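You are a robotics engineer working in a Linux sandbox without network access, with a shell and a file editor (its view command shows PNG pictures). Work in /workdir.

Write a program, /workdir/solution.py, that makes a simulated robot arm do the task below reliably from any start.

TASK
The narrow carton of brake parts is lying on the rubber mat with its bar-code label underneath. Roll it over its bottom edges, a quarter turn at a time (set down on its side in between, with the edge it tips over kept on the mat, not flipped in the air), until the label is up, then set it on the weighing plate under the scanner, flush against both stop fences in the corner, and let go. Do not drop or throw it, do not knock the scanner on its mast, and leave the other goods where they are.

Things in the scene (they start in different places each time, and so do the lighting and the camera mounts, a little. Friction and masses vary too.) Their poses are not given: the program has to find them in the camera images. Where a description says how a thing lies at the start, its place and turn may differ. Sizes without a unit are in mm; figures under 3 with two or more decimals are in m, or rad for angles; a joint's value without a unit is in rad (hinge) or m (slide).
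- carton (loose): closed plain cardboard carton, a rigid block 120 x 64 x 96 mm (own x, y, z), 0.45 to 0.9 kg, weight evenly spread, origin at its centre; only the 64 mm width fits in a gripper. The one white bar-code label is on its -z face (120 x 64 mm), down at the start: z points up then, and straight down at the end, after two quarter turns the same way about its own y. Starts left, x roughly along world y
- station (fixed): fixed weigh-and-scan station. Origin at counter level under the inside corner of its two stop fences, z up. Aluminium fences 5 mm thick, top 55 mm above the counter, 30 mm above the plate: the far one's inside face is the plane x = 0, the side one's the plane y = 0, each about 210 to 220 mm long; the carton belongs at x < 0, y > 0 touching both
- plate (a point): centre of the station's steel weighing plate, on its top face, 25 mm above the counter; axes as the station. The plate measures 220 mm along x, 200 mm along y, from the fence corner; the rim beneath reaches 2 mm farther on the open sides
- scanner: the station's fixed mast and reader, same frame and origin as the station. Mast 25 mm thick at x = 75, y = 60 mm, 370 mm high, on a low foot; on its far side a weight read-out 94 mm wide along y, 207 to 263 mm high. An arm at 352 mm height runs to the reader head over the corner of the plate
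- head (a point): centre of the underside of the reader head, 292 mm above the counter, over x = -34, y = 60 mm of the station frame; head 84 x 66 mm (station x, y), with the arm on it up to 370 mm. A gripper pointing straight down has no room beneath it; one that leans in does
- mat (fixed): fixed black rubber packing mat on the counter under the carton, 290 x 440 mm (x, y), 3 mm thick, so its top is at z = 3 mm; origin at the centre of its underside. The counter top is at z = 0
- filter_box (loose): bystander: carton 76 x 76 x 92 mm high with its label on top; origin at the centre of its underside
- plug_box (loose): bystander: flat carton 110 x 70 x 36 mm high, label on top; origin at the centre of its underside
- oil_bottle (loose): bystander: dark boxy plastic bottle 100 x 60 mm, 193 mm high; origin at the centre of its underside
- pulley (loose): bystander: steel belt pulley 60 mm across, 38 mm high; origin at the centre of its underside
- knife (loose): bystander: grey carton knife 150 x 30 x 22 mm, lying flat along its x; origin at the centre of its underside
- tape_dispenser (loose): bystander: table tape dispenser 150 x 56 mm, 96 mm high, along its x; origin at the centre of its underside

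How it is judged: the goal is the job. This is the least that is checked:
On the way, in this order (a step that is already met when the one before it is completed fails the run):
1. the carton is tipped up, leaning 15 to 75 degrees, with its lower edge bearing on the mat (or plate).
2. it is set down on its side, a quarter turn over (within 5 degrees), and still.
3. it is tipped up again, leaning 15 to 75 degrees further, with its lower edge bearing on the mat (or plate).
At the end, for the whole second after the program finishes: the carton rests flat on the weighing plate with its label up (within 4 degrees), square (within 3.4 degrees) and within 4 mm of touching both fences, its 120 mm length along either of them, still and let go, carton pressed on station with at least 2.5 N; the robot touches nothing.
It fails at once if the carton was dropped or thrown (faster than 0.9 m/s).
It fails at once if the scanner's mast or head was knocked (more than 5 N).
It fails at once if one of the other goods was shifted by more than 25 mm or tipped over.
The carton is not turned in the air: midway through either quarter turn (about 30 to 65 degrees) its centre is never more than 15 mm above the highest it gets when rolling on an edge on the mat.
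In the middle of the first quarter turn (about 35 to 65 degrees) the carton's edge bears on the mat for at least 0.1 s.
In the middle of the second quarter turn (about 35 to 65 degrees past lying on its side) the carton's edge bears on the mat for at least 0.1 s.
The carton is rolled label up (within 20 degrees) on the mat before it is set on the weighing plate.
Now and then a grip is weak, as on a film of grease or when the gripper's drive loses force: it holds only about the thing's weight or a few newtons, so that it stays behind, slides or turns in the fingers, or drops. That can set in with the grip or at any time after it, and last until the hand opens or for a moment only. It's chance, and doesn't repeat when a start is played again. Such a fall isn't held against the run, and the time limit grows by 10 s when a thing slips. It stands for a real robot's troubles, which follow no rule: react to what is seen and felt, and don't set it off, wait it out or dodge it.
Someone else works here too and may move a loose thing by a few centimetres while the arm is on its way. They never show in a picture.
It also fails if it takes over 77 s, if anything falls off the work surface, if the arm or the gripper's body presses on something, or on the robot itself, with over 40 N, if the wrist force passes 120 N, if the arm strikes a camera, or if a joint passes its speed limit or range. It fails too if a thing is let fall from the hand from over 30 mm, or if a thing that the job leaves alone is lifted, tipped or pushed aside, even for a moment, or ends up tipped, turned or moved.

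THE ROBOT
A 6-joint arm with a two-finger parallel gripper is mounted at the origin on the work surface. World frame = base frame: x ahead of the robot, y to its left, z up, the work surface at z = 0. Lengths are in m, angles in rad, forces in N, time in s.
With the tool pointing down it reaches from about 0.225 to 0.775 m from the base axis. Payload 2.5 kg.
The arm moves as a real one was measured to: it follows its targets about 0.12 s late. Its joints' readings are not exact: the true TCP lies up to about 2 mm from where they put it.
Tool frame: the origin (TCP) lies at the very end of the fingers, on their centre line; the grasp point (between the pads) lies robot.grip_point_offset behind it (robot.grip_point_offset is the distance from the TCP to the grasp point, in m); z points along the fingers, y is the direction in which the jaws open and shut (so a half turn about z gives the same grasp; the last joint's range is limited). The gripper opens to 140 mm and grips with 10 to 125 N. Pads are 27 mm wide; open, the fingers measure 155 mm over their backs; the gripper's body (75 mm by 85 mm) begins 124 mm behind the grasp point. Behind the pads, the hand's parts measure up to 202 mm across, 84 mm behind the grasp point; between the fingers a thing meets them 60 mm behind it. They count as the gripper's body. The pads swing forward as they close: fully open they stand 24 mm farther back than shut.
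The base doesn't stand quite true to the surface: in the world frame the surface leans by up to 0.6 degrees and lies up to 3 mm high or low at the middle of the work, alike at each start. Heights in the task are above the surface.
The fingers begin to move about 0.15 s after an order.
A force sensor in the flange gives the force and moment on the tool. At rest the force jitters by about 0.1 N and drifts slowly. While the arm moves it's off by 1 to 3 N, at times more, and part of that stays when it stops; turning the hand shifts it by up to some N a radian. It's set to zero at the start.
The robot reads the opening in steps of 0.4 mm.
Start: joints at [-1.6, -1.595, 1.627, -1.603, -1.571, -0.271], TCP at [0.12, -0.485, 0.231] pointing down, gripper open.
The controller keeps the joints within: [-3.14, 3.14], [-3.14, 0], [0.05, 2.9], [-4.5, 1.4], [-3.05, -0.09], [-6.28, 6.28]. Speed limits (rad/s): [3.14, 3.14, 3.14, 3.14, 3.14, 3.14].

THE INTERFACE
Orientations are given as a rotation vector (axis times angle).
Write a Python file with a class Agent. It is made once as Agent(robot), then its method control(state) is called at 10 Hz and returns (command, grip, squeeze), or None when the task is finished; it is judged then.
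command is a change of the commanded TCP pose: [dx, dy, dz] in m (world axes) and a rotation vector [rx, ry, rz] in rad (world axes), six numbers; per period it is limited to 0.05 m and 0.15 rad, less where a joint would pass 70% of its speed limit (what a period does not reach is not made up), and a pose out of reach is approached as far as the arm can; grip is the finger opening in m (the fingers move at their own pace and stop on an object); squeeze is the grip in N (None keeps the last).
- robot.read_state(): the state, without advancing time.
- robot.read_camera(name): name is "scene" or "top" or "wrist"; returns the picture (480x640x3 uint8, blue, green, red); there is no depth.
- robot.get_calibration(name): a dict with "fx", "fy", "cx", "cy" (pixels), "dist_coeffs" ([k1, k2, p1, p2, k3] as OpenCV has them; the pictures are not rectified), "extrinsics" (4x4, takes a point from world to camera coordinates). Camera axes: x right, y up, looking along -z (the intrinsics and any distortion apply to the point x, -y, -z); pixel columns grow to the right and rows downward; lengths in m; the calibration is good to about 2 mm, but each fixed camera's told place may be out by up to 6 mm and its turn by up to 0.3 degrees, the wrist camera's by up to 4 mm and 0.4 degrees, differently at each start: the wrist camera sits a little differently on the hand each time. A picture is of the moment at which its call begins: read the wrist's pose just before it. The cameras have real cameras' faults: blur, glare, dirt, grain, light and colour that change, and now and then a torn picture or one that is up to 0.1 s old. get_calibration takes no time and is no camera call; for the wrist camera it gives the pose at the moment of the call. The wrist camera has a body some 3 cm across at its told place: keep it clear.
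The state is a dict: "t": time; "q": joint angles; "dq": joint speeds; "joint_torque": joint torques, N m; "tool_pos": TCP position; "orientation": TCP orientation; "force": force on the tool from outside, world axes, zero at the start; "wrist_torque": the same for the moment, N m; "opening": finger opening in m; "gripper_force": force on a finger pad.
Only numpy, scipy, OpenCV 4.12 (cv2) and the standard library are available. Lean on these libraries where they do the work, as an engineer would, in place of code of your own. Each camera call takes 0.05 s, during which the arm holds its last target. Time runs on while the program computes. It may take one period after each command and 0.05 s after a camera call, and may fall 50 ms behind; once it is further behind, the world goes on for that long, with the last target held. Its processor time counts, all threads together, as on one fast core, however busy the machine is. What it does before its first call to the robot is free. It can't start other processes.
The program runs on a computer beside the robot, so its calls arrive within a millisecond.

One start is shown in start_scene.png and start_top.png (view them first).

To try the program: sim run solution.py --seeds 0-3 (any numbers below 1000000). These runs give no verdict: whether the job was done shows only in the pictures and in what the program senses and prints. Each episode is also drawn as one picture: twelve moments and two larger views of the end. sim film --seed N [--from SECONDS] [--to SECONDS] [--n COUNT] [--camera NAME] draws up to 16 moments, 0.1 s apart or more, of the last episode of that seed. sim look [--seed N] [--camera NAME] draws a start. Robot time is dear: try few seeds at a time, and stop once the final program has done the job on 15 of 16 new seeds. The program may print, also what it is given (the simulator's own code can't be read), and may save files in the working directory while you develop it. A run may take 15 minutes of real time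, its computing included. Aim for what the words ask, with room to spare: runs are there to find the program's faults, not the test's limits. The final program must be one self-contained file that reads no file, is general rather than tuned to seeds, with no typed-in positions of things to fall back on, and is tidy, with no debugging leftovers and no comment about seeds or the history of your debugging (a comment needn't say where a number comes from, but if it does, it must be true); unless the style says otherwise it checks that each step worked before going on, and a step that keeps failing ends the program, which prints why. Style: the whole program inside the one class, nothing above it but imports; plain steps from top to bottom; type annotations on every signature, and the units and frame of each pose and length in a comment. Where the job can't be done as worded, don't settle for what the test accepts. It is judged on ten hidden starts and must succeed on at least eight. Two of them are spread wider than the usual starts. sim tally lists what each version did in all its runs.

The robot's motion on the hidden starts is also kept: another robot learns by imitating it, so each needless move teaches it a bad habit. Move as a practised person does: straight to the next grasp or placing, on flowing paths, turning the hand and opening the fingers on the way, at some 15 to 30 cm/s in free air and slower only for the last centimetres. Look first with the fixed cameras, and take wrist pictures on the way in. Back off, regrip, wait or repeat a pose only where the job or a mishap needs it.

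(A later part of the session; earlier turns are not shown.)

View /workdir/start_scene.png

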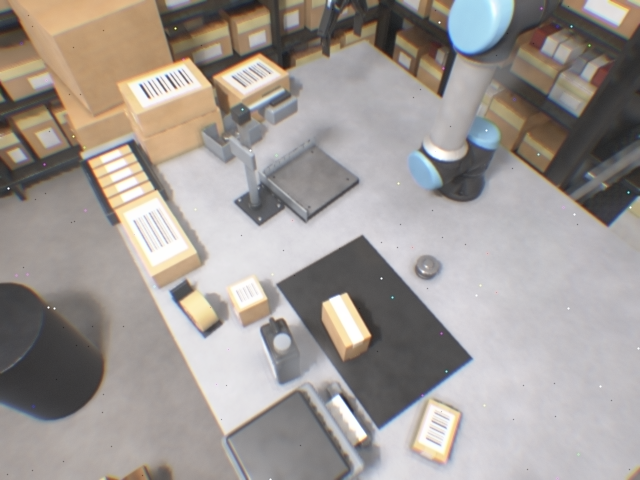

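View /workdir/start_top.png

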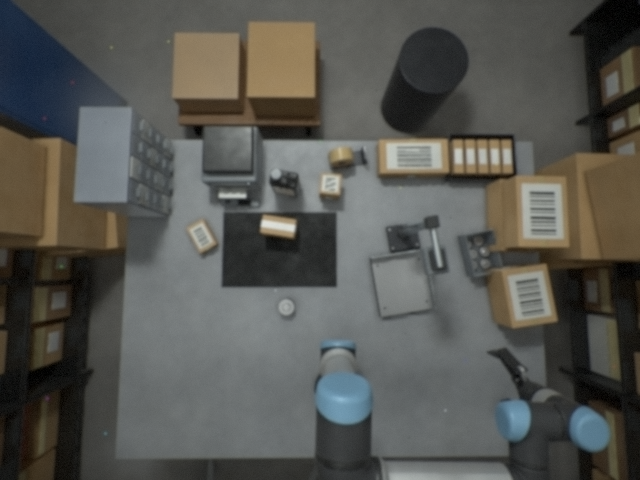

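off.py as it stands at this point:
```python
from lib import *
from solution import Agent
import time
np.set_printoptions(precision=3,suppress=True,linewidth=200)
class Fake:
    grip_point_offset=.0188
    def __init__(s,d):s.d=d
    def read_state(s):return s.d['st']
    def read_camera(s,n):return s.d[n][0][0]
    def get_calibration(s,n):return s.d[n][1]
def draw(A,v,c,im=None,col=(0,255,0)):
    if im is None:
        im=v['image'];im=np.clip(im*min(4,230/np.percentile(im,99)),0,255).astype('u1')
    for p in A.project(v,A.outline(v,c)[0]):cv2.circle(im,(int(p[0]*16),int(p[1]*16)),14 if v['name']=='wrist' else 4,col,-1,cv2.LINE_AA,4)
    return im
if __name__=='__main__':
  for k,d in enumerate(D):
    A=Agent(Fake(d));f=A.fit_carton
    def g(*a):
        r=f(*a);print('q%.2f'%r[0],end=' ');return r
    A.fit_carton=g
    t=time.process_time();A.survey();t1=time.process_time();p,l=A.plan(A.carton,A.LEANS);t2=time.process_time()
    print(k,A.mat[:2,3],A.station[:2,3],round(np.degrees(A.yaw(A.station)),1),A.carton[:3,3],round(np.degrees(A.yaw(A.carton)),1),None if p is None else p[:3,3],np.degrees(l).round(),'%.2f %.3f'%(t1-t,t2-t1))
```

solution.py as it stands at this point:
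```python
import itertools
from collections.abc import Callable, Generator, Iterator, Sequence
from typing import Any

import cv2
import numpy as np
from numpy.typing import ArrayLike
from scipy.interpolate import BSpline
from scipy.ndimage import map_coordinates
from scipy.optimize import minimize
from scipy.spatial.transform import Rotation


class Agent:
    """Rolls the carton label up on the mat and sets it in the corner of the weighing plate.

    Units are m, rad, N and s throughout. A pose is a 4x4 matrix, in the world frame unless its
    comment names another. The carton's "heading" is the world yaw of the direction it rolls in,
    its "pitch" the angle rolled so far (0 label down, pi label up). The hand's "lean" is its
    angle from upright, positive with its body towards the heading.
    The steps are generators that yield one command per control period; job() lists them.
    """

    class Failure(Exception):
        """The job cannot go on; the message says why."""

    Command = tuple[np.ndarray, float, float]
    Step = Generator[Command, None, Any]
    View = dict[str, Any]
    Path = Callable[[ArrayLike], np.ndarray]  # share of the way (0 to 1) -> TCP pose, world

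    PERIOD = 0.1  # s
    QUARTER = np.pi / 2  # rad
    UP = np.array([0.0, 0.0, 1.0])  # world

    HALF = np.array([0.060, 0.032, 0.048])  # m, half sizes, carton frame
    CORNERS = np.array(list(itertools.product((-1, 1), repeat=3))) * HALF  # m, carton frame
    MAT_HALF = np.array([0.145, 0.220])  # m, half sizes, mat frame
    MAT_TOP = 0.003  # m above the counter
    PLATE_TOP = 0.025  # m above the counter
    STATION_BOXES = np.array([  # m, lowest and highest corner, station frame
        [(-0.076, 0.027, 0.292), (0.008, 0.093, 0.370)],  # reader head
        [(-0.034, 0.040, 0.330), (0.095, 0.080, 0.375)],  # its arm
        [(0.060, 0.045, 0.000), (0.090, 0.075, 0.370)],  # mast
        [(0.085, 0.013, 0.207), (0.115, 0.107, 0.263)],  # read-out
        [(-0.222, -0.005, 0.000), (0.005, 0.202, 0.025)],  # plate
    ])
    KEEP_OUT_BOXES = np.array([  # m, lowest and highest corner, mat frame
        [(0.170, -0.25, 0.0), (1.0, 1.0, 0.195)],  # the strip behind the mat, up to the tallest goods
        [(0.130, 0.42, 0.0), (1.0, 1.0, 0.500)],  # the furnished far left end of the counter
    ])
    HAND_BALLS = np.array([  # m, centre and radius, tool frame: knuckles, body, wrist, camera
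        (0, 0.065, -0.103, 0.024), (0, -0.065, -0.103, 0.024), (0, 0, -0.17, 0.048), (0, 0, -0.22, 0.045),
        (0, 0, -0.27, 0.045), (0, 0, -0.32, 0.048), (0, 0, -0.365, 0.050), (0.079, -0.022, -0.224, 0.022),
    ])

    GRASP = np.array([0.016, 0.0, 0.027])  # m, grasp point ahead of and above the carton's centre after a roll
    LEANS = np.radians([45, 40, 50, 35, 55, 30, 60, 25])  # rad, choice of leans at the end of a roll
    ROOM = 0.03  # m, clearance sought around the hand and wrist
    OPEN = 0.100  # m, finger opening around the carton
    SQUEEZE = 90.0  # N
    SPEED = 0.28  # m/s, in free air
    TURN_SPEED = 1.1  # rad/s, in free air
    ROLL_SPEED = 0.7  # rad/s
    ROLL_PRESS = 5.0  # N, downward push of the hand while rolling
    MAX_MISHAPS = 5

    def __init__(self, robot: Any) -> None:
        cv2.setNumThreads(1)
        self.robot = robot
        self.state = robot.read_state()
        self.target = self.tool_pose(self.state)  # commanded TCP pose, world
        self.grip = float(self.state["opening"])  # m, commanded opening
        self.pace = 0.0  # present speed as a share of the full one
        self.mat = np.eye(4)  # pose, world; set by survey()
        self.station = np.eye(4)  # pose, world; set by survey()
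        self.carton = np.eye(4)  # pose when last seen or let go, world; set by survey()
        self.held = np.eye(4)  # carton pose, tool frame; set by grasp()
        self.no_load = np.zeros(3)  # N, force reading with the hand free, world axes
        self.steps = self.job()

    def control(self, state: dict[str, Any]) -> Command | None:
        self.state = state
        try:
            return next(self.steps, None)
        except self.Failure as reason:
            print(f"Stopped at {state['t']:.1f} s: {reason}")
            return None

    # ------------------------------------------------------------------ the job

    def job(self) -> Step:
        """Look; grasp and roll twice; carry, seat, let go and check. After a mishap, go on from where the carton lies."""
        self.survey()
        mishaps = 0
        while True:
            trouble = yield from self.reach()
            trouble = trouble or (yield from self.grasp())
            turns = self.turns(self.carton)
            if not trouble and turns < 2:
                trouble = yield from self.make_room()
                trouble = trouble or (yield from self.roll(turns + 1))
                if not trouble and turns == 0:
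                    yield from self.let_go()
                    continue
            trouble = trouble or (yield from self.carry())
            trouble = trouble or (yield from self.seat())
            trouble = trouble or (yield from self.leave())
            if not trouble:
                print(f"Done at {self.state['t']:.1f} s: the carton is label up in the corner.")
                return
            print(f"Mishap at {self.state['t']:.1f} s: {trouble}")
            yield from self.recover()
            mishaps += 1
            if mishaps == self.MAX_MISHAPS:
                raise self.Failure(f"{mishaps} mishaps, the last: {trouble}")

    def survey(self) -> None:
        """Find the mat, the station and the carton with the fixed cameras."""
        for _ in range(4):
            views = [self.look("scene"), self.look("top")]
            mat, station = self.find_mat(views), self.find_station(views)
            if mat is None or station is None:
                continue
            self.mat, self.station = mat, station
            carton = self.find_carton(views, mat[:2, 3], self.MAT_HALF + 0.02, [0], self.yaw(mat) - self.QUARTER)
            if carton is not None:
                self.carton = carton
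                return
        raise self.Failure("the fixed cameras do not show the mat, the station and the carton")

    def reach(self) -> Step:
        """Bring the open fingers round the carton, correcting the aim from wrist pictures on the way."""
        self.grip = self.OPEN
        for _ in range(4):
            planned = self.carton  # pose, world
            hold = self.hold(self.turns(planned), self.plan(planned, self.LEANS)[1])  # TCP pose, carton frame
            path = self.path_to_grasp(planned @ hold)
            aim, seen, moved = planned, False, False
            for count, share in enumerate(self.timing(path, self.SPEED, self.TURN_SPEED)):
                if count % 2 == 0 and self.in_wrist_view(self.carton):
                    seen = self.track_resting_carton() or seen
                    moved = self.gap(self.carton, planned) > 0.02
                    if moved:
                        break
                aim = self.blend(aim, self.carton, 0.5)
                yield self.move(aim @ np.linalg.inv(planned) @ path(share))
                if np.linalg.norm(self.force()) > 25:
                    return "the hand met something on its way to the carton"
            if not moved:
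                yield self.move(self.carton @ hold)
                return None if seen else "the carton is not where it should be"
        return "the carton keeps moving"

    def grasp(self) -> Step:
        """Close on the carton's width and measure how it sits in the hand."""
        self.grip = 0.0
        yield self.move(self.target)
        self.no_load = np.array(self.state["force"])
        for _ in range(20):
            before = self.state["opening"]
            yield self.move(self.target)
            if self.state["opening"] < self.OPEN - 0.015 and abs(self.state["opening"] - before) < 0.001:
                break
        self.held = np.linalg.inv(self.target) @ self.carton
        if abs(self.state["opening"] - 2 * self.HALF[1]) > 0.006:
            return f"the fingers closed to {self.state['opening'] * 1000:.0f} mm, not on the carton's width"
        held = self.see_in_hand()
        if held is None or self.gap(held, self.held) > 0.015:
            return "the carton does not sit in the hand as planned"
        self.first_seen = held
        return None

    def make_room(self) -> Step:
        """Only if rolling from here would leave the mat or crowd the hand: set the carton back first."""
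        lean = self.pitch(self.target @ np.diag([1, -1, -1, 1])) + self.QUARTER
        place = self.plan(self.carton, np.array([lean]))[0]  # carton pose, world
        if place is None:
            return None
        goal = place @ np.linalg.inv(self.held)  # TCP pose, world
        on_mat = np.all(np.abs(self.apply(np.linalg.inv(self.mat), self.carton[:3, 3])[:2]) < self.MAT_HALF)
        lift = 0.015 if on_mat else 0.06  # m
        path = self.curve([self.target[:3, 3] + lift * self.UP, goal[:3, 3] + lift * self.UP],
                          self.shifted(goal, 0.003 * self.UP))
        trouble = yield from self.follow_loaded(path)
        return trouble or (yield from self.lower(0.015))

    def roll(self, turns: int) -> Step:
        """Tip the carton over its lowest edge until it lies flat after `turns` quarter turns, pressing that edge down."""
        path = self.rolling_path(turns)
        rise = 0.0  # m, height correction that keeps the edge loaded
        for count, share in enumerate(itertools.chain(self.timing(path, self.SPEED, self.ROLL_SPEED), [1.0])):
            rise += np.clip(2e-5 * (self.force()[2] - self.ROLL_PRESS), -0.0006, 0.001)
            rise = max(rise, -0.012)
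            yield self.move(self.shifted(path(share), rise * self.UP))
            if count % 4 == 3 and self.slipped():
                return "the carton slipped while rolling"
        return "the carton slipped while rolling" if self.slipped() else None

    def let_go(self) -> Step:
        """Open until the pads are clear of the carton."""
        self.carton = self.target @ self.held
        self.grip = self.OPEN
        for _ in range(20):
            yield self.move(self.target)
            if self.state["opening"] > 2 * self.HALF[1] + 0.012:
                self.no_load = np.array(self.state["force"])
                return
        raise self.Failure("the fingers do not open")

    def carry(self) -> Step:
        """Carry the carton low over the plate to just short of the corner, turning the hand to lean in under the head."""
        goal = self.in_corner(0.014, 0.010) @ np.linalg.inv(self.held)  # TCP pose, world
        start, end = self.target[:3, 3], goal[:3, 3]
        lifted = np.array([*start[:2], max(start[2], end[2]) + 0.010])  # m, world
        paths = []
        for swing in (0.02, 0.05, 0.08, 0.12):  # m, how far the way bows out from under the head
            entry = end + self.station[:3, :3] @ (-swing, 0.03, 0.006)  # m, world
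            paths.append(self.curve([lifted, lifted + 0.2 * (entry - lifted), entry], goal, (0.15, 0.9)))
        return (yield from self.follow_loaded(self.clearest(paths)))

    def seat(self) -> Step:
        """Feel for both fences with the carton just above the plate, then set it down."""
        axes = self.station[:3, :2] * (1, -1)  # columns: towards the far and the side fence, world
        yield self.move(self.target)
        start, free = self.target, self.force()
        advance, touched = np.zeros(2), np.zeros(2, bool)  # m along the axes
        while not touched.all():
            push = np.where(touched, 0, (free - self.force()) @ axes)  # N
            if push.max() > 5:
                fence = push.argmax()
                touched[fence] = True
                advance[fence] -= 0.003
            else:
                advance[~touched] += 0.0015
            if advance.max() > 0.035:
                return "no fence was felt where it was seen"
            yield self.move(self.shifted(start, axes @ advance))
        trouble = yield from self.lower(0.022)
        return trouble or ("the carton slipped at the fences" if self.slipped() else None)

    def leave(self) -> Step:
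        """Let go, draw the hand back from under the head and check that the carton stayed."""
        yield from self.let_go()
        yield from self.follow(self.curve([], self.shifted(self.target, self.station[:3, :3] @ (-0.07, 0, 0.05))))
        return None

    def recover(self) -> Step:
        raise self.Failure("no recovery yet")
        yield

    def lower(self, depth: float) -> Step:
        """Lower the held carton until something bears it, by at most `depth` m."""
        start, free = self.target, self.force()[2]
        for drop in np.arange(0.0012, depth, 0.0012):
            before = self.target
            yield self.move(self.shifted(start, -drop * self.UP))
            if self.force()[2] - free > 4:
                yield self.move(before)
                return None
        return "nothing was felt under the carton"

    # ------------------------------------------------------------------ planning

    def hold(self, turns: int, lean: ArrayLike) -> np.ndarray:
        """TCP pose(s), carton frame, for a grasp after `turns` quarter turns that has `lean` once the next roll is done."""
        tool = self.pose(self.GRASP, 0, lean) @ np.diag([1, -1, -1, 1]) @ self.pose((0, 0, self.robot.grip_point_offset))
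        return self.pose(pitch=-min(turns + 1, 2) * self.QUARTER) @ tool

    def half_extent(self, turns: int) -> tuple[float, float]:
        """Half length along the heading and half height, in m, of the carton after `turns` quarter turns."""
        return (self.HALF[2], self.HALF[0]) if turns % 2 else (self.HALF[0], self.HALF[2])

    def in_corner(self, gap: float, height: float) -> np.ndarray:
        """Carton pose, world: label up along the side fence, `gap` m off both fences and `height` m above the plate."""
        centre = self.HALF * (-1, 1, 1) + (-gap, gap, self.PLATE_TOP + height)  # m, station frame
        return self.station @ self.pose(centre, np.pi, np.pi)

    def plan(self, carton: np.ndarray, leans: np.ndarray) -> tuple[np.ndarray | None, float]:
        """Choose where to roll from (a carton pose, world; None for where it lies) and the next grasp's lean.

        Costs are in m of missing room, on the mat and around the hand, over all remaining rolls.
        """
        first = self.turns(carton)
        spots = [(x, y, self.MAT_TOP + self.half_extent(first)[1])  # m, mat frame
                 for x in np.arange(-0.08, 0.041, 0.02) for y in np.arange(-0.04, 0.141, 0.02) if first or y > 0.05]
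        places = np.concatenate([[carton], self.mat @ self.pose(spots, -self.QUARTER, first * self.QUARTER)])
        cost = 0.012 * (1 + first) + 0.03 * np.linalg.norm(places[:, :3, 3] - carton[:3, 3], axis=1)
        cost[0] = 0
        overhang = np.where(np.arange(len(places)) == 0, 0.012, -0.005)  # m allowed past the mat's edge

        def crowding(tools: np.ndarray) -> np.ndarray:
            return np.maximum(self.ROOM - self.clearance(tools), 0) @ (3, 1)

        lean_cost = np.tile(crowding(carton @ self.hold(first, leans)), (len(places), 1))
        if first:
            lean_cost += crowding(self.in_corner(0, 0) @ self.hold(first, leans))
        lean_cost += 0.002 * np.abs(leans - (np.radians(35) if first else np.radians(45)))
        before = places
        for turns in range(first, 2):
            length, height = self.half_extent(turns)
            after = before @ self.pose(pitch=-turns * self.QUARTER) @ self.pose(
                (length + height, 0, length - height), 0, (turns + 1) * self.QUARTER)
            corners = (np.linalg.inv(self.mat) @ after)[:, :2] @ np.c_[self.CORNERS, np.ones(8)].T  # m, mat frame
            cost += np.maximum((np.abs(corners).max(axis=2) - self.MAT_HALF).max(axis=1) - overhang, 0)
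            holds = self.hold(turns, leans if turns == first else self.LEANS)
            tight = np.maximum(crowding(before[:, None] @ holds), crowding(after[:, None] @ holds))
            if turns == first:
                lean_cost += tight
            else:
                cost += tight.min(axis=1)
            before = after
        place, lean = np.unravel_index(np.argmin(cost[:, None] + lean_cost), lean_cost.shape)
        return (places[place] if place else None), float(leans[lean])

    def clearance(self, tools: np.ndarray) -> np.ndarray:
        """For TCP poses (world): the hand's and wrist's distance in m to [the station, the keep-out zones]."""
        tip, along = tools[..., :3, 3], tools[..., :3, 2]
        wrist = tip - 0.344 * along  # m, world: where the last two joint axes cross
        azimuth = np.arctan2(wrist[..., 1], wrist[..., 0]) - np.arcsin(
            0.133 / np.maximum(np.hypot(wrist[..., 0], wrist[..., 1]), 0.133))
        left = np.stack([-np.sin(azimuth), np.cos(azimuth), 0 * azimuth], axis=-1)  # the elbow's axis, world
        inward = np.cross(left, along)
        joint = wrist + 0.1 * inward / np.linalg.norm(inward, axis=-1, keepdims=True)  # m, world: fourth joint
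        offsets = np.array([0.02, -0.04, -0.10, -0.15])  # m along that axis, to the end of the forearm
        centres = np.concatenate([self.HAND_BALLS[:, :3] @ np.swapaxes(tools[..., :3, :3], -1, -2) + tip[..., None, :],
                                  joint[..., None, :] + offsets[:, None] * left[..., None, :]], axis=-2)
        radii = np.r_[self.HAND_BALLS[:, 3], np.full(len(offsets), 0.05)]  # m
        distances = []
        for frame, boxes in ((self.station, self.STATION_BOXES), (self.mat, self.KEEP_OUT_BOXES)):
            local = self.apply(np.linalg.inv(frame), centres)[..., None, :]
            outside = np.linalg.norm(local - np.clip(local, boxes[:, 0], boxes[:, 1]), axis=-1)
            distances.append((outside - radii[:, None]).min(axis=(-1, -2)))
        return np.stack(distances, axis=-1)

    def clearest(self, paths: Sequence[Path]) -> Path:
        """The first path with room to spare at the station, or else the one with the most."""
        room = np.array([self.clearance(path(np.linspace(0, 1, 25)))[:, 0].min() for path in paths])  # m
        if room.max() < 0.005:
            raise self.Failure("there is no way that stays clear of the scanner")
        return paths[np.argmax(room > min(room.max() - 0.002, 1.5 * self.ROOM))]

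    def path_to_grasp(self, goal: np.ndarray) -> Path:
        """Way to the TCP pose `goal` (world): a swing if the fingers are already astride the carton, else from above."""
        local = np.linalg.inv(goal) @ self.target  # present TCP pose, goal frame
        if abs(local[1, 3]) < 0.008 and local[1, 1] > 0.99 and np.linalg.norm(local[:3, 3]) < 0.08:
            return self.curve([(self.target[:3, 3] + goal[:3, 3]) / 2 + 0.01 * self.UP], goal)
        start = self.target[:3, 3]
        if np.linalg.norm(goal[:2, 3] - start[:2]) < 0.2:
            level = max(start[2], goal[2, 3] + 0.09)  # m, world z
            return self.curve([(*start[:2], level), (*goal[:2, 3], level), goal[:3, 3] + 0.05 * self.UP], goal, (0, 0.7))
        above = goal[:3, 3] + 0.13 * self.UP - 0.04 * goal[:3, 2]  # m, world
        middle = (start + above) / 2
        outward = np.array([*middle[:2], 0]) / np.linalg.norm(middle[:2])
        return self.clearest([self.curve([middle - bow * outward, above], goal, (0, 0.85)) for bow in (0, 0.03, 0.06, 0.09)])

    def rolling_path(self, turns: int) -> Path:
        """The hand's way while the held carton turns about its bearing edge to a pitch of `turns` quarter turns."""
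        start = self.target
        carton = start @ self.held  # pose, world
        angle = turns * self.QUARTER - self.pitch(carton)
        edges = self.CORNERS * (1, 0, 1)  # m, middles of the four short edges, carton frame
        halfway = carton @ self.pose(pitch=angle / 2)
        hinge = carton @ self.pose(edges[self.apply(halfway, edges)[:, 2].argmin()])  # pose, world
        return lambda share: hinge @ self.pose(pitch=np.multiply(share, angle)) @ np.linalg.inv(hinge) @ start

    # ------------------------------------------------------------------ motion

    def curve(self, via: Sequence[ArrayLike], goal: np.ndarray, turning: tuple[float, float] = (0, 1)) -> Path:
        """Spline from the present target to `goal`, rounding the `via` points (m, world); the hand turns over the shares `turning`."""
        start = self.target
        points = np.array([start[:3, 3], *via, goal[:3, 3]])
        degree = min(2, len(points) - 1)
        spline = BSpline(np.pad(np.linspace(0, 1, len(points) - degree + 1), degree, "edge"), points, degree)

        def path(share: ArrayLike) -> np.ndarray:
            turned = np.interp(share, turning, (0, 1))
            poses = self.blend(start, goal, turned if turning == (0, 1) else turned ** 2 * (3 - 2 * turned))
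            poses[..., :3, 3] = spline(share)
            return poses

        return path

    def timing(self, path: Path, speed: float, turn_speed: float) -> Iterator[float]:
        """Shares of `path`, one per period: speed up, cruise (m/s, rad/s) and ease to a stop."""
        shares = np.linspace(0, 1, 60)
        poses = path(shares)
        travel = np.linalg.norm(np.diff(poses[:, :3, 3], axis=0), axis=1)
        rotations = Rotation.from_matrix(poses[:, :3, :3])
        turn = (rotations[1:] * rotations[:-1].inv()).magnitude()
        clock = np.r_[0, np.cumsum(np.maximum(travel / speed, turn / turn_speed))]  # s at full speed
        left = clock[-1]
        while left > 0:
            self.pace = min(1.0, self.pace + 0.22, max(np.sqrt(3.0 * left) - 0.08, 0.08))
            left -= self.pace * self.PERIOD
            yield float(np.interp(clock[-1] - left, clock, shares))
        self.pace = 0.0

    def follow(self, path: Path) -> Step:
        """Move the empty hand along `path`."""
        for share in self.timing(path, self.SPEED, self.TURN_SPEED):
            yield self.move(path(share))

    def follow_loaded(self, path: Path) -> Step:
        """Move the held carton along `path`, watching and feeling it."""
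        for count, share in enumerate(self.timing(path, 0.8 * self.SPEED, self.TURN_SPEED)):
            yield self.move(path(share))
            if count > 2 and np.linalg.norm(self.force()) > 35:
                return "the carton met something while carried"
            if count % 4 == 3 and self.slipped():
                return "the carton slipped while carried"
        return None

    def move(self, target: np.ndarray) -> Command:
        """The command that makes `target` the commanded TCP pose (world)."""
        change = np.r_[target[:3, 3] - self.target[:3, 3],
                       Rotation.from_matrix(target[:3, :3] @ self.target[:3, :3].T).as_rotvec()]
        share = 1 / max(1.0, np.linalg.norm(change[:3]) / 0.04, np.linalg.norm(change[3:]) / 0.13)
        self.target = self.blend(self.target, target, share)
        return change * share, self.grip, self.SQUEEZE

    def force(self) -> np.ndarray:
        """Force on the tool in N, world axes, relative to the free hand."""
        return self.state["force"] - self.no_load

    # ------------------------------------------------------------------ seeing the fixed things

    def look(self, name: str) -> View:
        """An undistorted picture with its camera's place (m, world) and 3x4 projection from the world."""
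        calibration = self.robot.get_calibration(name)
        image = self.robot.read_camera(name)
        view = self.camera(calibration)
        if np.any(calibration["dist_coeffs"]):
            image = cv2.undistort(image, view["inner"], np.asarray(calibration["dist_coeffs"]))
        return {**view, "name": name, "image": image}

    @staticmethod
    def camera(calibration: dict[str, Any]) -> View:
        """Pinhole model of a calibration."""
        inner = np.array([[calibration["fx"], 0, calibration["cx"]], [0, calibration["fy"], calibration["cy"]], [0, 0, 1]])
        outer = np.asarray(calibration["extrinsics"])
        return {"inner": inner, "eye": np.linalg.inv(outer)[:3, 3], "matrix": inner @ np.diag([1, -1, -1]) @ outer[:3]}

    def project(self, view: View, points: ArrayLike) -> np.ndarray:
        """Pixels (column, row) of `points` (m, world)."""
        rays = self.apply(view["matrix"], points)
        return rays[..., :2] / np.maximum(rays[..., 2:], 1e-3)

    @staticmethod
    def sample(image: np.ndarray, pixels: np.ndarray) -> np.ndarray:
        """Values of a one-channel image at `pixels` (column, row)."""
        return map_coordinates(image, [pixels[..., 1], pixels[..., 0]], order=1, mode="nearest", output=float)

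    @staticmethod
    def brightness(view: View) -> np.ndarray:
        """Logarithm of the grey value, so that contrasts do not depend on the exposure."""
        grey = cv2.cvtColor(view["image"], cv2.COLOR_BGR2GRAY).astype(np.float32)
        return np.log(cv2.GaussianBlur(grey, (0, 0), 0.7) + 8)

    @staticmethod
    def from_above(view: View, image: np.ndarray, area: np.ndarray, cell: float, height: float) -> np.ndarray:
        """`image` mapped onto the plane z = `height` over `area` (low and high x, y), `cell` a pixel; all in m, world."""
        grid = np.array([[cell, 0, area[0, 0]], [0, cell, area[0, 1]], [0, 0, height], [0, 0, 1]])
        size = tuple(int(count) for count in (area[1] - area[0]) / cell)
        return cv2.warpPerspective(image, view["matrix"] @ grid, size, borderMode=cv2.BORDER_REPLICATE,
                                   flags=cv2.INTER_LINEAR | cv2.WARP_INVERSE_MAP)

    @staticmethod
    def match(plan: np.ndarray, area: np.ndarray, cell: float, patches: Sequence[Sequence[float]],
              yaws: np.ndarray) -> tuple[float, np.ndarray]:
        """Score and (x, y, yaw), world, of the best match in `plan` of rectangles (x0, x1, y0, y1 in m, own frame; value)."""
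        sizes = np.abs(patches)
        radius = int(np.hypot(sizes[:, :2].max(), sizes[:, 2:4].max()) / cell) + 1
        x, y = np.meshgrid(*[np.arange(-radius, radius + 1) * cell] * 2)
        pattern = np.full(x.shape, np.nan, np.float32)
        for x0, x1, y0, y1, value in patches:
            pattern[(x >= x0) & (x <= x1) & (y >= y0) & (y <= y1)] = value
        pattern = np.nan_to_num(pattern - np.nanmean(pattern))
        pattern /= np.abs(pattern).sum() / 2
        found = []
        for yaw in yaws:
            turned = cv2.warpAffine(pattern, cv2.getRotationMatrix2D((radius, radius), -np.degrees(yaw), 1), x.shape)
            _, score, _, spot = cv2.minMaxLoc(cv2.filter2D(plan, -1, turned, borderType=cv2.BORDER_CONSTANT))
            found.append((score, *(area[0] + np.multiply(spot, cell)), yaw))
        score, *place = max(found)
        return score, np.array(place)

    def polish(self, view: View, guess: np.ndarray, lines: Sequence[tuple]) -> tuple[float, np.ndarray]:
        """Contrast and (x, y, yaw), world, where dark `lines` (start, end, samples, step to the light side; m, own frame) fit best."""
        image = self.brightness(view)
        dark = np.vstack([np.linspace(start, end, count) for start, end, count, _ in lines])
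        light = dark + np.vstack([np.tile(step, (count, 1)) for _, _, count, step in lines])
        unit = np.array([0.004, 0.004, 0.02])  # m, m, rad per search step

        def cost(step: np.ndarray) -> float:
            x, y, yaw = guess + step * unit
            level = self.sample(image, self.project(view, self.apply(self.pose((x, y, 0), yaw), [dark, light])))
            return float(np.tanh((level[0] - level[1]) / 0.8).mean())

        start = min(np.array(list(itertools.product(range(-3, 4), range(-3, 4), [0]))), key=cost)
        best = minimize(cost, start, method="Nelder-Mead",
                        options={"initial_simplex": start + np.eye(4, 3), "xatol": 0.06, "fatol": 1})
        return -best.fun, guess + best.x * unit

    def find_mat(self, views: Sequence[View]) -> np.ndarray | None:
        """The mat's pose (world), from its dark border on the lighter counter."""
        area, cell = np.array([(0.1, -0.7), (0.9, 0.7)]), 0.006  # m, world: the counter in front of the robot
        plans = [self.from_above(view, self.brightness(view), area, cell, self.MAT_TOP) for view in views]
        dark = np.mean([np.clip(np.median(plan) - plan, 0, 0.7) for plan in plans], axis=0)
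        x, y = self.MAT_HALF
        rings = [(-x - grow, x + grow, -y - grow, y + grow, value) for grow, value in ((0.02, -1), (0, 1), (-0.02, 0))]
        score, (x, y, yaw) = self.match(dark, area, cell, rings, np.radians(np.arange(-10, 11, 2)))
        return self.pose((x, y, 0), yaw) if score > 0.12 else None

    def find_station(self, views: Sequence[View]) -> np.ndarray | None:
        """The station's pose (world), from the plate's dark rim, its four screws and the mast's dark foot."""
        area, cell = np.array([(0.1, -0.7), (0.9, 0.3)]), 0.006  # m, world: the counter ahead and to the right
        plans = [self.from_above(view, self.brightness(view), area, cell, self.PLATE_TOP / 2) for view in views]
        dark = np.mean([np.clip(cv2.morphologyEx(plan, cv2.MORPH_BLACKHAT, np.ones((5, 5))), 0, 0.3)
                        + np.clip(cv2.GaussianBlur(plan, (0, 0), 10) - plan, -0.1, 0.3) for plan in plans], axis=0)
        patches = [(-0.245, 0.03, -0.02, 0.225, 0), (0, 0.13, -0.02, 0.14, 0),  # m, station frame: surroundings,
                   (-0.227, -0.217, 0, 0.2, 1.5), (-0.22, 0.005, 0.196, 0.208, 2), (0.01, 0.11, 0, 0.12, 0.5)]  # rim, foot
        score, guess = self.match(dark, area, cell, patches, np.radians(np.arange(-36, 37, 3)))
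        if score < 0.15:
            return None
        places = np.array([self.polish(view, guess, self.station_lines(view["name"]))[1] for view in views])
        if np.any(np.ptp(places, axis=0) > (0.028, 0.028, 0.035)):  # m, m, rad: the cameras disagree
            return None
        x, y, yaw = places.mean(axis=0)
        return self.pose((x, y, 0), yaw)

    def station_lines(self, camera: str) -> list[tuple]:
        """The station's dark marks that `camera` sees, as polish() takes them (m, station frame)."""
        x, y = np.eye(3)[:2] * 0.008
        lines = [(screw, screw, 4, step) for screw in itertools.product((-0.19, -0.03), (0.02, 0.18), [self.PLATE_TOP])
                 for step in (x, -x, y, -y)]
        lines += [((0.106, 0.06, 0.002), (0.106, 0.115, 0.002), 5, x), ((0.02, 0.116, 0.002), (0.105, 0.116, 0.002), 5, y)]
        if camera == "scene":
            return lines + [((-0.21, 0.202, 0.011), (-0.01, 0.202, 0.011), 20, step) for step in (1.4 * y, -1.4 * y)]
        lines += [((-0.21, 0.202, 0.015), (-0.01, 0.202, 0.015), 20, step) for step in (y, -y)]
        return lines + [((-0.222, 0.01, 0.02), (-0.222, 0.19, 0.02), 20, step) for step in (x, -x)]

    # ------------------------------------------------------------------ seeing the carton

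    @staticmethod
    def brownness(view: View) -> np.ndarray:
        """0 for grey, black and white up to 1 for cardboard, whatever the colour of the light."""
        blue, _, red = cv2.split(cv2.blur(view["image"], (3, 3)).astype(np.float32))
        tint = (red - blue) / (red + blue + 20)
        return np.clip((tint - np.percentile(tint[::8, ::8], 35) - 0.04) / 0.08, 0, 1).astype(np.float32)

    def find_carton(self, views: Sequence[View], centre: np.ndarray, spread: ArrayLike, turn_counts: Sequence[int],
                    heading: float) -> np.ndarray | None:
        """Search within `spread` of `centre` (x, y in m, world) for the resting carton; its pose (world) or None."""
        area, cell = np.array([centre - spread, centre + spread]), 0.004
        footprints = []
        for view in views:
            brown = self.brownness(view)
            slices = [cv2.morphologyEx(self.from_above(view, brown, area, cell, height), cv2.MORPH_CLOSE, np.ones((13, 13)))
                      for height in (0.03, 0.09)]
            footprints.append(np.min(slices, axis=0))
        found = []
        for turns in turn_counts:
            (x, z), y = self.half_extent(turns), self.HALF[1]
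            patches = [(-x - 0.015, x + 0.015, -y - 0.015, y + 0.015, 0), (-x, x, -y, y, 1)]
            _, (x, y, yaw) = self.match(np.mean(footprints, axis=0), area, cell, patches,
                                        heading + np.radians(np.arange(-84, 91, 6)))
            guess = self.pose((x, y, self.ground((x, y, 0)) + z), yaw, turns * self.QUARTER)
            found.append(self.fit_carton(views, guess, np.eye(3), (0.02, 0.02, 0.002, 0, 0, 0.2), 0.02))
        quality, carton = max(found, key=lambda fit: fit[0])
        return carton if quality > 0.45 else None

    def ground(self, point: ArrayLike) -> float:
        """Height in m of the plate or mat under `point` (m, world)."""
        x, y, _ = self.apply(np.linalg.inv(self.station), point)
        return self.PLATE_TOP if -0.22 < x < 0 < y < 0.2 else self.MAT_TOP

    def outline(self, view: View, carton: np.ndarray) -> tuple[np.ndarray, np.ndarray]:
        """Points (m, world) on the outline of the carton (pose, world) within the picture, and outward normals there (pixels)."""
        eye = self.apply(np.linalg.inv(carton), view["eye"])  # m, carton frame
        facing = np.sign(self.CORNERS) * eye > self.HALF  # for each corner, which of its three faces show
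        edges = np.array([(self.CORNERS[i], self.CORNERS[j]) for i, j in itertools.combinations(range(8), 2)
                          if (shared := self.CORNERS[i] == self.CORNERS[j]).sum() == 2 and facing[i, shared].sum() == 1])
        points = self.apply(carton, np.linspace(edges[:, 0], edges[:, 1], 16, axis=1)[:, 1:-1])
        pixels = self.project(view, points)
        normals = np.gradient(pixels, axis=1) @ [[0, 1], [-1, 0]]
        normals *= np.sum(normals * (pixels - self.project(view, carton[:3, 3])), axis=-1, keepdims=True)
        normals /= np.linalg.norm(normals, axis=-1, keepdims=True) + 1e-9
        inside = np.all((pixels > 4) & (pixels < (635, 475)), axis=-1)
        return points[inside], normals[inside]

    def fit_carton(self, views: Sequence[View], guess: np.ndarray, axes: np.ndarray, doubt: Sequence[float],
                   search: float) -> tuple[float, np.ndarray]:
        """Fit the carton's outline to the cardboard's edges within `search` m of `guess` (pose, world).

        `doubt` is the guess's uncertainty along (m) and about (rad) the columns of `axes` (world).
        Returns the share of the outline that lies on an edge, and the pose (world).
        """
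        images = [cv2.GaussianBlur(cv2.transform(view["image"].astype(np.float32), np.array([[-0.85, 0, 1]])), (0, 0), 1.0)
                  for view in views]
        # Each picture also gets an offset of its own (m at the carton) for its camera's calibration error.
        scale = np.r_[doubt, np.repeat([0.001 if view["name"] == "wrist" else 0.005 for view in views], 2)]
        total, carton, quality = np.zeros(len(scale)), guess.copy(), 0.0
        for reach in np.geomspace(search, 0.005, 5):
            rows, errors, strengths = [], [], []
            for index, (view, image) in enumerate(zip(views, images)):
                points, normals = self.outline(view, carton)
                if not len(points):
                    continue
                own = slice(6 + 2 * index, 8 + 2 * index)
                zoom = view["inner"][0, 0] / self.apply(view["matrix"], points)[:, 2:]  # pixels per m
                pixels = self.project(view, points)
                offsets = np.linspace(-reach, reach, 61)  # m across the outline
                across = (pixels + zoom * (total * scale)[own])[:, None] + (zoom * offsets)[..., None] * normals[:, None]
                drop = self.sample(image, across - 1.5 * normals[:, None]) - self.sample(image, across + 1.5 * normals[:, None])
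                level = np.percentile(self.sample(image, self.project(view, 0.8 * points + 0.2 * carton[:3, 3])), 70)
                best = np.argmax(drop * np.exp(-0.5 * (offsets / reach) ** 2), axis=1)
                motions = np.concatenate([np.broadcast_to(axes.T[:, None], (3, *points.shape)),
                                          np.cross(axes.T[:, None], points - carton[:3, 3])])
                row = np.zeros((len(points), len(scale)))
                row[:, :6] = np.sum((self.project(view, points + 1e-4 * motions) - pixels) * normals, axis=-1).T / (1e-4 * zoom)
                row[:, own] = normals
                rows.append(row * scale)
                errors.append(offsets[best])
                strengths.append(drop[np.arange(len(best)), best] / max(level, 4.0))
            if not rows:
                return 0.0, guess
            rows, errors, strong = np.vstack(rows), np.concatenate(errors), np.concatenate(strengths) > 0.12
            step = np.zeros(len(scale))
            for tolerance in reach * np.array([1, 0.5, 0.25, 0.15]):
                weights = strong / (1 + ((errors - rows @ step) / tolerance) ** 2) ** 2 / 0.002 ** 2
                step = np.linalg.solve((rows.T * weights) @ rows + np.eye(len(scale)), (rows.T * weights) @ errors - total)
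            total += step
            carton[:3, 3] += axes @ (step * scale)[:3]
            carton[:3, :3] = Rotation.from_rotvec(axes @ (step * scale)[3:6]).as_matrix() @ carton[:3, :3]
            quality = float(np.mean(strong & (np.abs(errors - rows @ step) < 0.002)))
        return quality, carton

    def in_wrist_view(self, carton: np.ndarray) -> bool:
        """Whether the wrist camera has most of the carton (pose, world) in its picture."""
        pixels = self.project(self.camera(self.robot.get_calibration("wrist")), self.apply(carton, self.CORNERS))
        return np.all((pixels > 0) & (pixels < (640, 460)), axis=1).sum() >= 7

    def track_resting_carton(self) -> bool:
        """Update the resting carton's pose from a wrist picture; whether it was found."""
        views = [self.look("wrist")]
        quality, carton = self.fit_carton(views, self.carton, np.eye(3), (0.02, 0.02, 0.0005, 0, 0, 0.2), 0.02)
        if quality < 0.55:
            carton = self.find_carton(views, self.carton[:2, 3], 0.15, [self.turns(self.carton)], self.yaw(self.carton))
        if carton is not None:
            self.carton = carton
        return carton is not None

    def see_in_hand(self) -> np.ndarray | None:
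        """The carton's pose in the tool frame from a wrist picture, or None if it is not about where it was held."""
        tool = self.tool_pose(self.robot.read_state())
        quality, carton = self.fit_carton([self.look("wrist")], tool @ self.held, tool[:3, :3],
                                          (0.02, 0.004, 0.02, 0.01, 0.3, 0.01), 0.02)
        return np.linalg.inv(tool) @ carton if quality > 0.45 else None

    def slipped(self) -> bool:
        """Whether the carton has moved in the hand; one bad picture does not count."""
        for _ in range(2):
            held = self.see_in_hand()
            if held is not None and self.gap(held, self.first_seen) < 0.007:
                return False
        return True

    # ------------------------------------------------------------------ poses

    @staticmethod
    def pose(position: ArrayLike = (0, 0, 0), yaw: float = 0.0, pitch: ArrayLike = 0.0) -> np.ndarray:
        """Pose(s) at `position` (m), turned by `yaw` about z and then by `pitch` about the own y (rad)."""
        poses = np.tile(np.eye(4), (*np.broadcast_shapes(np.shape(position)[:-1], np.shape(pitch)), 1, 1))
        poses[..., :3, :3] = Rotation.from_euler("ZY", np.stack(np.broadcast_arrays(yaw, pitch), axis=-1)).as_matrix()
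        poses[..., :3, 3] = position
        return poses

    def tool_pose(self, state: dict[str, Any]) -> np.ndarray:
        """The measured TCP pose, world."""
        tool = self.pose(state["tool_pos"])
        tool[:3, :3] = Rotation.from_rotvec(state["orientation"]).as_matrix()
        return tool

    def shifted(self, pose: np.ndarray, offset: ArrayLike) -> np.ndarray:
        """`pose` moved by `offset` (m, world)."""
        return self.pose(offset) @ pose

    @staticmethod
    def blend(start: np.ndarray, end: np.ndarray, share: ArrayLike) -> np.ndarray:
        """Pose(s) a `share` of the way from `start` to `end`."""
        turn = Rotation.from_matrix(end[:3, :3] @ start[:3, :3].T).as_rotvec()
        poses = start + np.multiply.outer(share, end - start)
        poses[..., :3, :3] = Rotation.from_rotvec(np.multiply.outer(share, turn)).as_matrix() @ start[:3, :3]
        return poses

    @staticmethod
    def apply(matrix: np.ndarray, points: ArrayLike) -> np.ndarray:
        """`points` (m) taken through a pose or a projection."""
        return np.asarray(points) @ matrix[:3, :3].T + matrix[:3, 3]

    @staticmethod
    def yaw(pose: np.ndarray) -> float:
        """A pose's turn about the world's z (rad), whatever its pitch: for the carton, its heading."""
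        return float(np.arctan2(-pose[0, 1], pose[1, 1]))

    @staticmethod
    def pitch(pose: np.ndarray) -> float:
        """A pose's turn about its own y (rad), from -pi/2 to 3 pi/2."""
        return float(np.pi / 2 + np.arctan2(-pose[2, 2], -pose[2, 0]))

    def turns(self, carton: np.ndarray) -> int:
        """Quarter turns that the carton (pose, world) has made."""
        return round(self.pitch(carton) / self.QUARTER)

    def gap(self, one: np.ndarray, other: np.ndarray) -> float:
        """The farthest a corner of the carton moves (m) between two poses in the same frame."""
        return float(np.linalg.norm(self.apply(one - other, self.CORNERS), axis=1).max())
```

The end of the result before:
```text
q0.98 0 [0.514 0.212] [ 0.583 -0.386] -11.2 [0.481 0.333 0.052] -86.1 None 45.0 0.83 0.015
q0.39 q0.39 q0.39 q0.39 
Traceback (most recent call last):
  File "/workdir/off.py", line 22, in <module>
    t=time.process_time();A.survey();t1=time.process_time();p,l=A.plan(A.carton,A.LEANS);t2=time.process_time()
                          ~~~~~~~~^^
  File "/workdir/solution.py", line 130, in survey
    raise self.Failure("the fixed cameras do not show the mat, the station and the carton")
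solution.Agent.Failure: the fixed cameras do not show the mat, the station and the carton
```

```bash
cd /workdir; cat > t2.py <<'E'
from off import *
rows=[]
for k,d in enumerate(D):
    A=Agent(Fake(d));f=A.fit_carton;rec=[]
    def g(*a):
        r=f(*a);rec.append((a,r));return r
    A.fit_carton=g
    try:A.survey()
    except Exception as e:print(k,e)
    a,r=rec[0];print(k,r[0],a[1][:3,3],r[1][:3,3]);t=[]
    for v in a[0]:
        c=A.project(v,r[1][:3,3]);
        for im in (draw(A,v,r[1]),cv2.cvtColor((A.brownness(v)*255).astype('u1'),8)):
            t.append(cv2.resize(cv2.getRectSubPix(im,(110,110),tuple(c)),None,fx=2,fy=2))
    rows.append(np.hstack(t))
cv2.imwrite('m.png',np.hstack([np.vstack(rows[:5]),np.vstack(rows[5:])]))
import cProfile,pstats
cProfile.run('A.survey()','/tmp/p');pstats.Stats('/tmp/p').sort_stats('tottime').print_stats(6)
E
python3 t2.py
```

View /workdir/m.png

```text
0 0.9821428571428571 [0.485 0.332 0.051] [0.481 0.333 0.052]
1 the fixed cameras do not show the mat, the station and the carton
1 0.39285714285714285 [0.499 0.368 0.051] [0.487 0.36  0.051]
2 1.0 [0.469 0.166 0.051] [0.464 0.165 0.051]
3 the fixed cameras do not show the mat, the station and the carton
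3 0.36904761904761907 [0.507 0.238 0.051] [0.49  0.227 0.051]
4 0.9285714285714286 [0.417 0.312 0.051] [0.423 0.308 0.051]
5 0.8869047619047619 [0.445 0.29  0.051] [0.446 0.288 0.051]
6 0.9821428571428571 [0.473 0.352 0.051] [0.466 0.35  0.051]
7 the fixed cameras do not show the mat, the station and the carton
7 0.36904761904761907 [0.521 0.244 0.051] [0.503 0.23  0.052]
8 the fixed cameras do not show the mat, the station and the carton
8 0.43452380952380953 [0.527 0.276 0.051] [0.547 0.264 0.051]
9 0.9226190476190477 [0.433 0.148 0.051] [0.423 0.147 0.051]
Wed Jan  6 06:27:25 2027    /tmp/p

         24871 function calls in 0.723 seconds

   Ordered by: internal time
   List reduced from 267 to 6 due to restriction <6>

   ncalls  tottime  percall  cumtime  percall filename:lineno(function)
       66    0.567    0.009    0.567    0.009 {filter2D}
        3    0.011    0.004    0.594    0.198 /workdir/solution.py:468(match)
      179    0.010    0.000    0.024    0.000 /workdir/solution.py:671(pose)
       10    0.010    0.001    0.010    0.001 {GaussianBlur}
      206    0.009    0.000    0.009    0.000 {built-in method scipy.ndimage._nd_image.geometric_transform}
       66    0.008    0.000    0.008    0.000 {warpAffine}
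```

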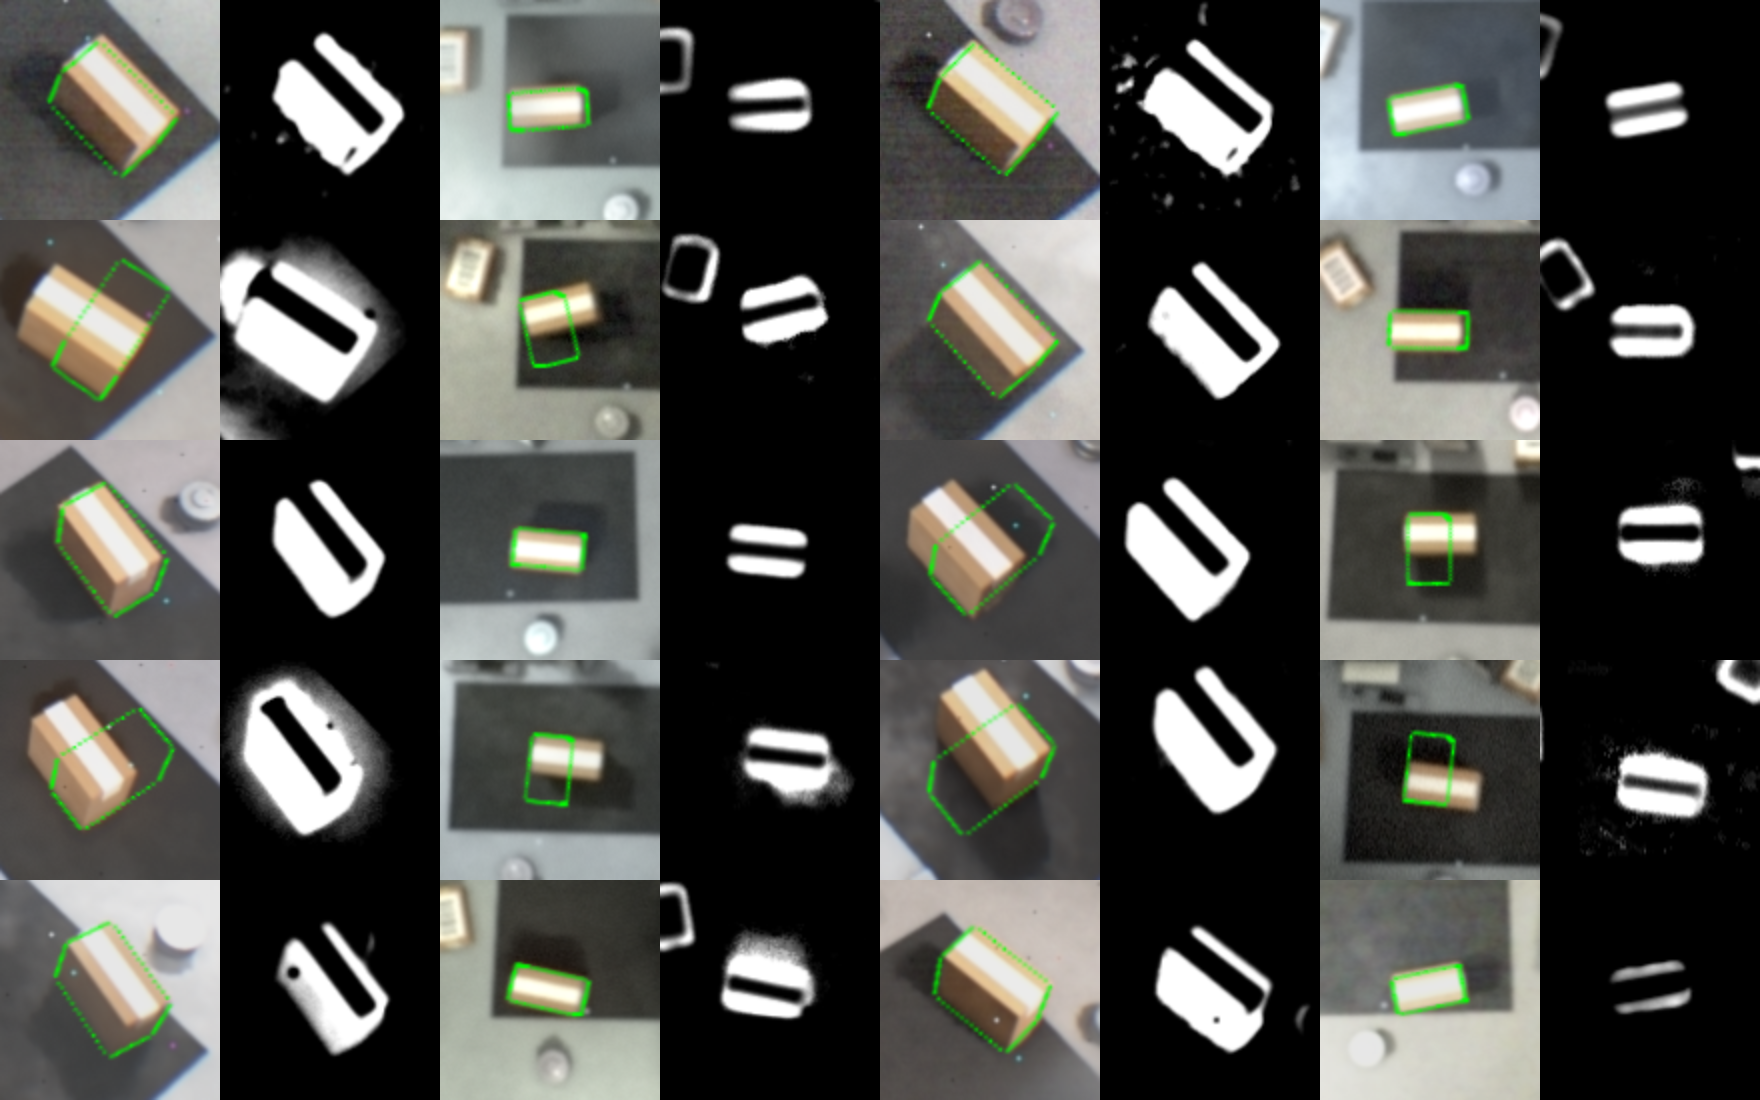

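```bash
cd /workdir; cat > ed.py <<'E'
import re
def sub(a,b,f='/workdir/solution.py'):
    s=open(f).read();assert s.count(a)==1,(s.count(a),a);open(f,'w').write(s.replace(a,b))
def method(name,new,f='/workdir/solution.py'):
    s=open(f).read()
    m=re.search(r'(    @staticmethod\n)?    def %s\(.*?(?=\n    (?:def |@|# ---)|\Z)'%name,s,re.S);assert m,name
    open(f,'w').write(s[:m.start()]+(new.strip('\n')+'\n' if new else '')+s[m.end()+(0 if new else 1):])
E
python3 - <<'E'
from ed import *
method('brownness','''
    @staticmethod
    def brownness(view: View) -> np.ndarray:
        """Red less blue, balanced so that grey, black and white give about 0 whatever the colour of the light."""
        blue, _, red = cv2.split(cv2.blur(view["image"], (3, 3)).astype(np.float32))
        balance = np.percentile((red[::8, ::8] + 5) / (blue[::8, ::8] + 5), 30)
        return np.maximum(red - float(balance) * blue, 0)
''')
sub("footprints.append(np.min(slices, axis=0))","footprints.append(np.minimum(np.min(slices, axis=0) / (0.6 * np.percentile(slices, 98.5) + 1), 1))")
sub("cv2.filter2D(plan, -1, turned, borderType=cv2.BORDER_CONSTANT)","cv2.matchTemplate(padded, turned, cv2.TM_CCORR)")
sub("""        found = []
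        for yaw in yaws:""","""        padded, found = np.pad(plan.astype(np.float32), radius // 2), []
        for yaw in yaws:""")
sub("np.multiply(spot, cell)","np.add(spot, radius - radius // 2) * cell")
E
python3 off.py; python3 t2.py | tail -12
```

```text
q0.99 0 [0.514 0.212] [ 0.583 -0.386] -11.2 [0.481 0.333 0.052] -86.1 None 45.0 0.64 0.016
q0.92 1 [0.52  0.212] [ 0.595 -0.391] 0.8 [0.521 0.345 0.052] -74.3 [0.52  0.352 0.051] 45.0 0.32 0.013
q1.00 2 [0.514 0.218] [ 0.609 -0.307] 10.6 [0.464 0.165 0.051] -96.2 [0.474 0.298 0.051] 45.0 0.31 0.014
q1.00 3 [0.52  0.206] [ 0.624 -0.263] 1.8 [0.513 0.197 0.052] -94.6 [0.52  0.286 0.051] 45.0 0.31 0.013
q0.92 4 [0.514 0.212] [ 0.531 -0.317] -9.7 [0.423 0.308 0.051] -101.8 [0.434 0.312 0.051] 45.0 0.34 0.014
q0.89 5 [0.514 0.206] [ 0.523 -0.301] 7.2 [0.446 0.288 0.051] -79.2 None 40.0 0.28 0.012
q0.98 6 [0.514 0.212] [ 0.5   -0.252] -2.6 [0.466 0.349 0.051] -89.7 None 45.0 0.33 0.014
q0.98 7 [0.514 0.212] [ 0.577 -0.349] -6.2 [0.53  0.211 0.051] -88.3 [0.534 0.292 0.051] 45.0 0.32 0.014
q1.00 8 [0.52  0.212] [ 0.53  -0.352] -0.9 [0.518 0.237 0.052] -95.7 [0.52  0.292 0.051] 45.0 0.33 0.014
q0.87 9 [0.514 0.212] [ 0.64  -0.289] -8.8 [0.422 0.147 0.051] -80.5 [0.434 0.292 0.051] 45.0 0.32 0.013
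   Ordered by: internal time
   List reduced from 281 to 6 due to restriction <6>

   ncalls  tottime  percall  cumtime  percall filename:lineno(function)
       66    0.226    0.003    0.226    0.003 {matchTemplate}
        2    0.013    0.007    0.013    0.007 {split}
      206    0.011    0.000    0.011    0.000 {built-in method scipy.ndimage._nd_image.geometric_transform}
      179    0.009    0.000    0.022    0.000 /workdir/solution.py:671(pose)
       10    0.009    0.001    0.009    0.001 {GaussianBlur}
        3    0.008    0.003    0.249    0.083 /workdir/solution.py:468(match)
```

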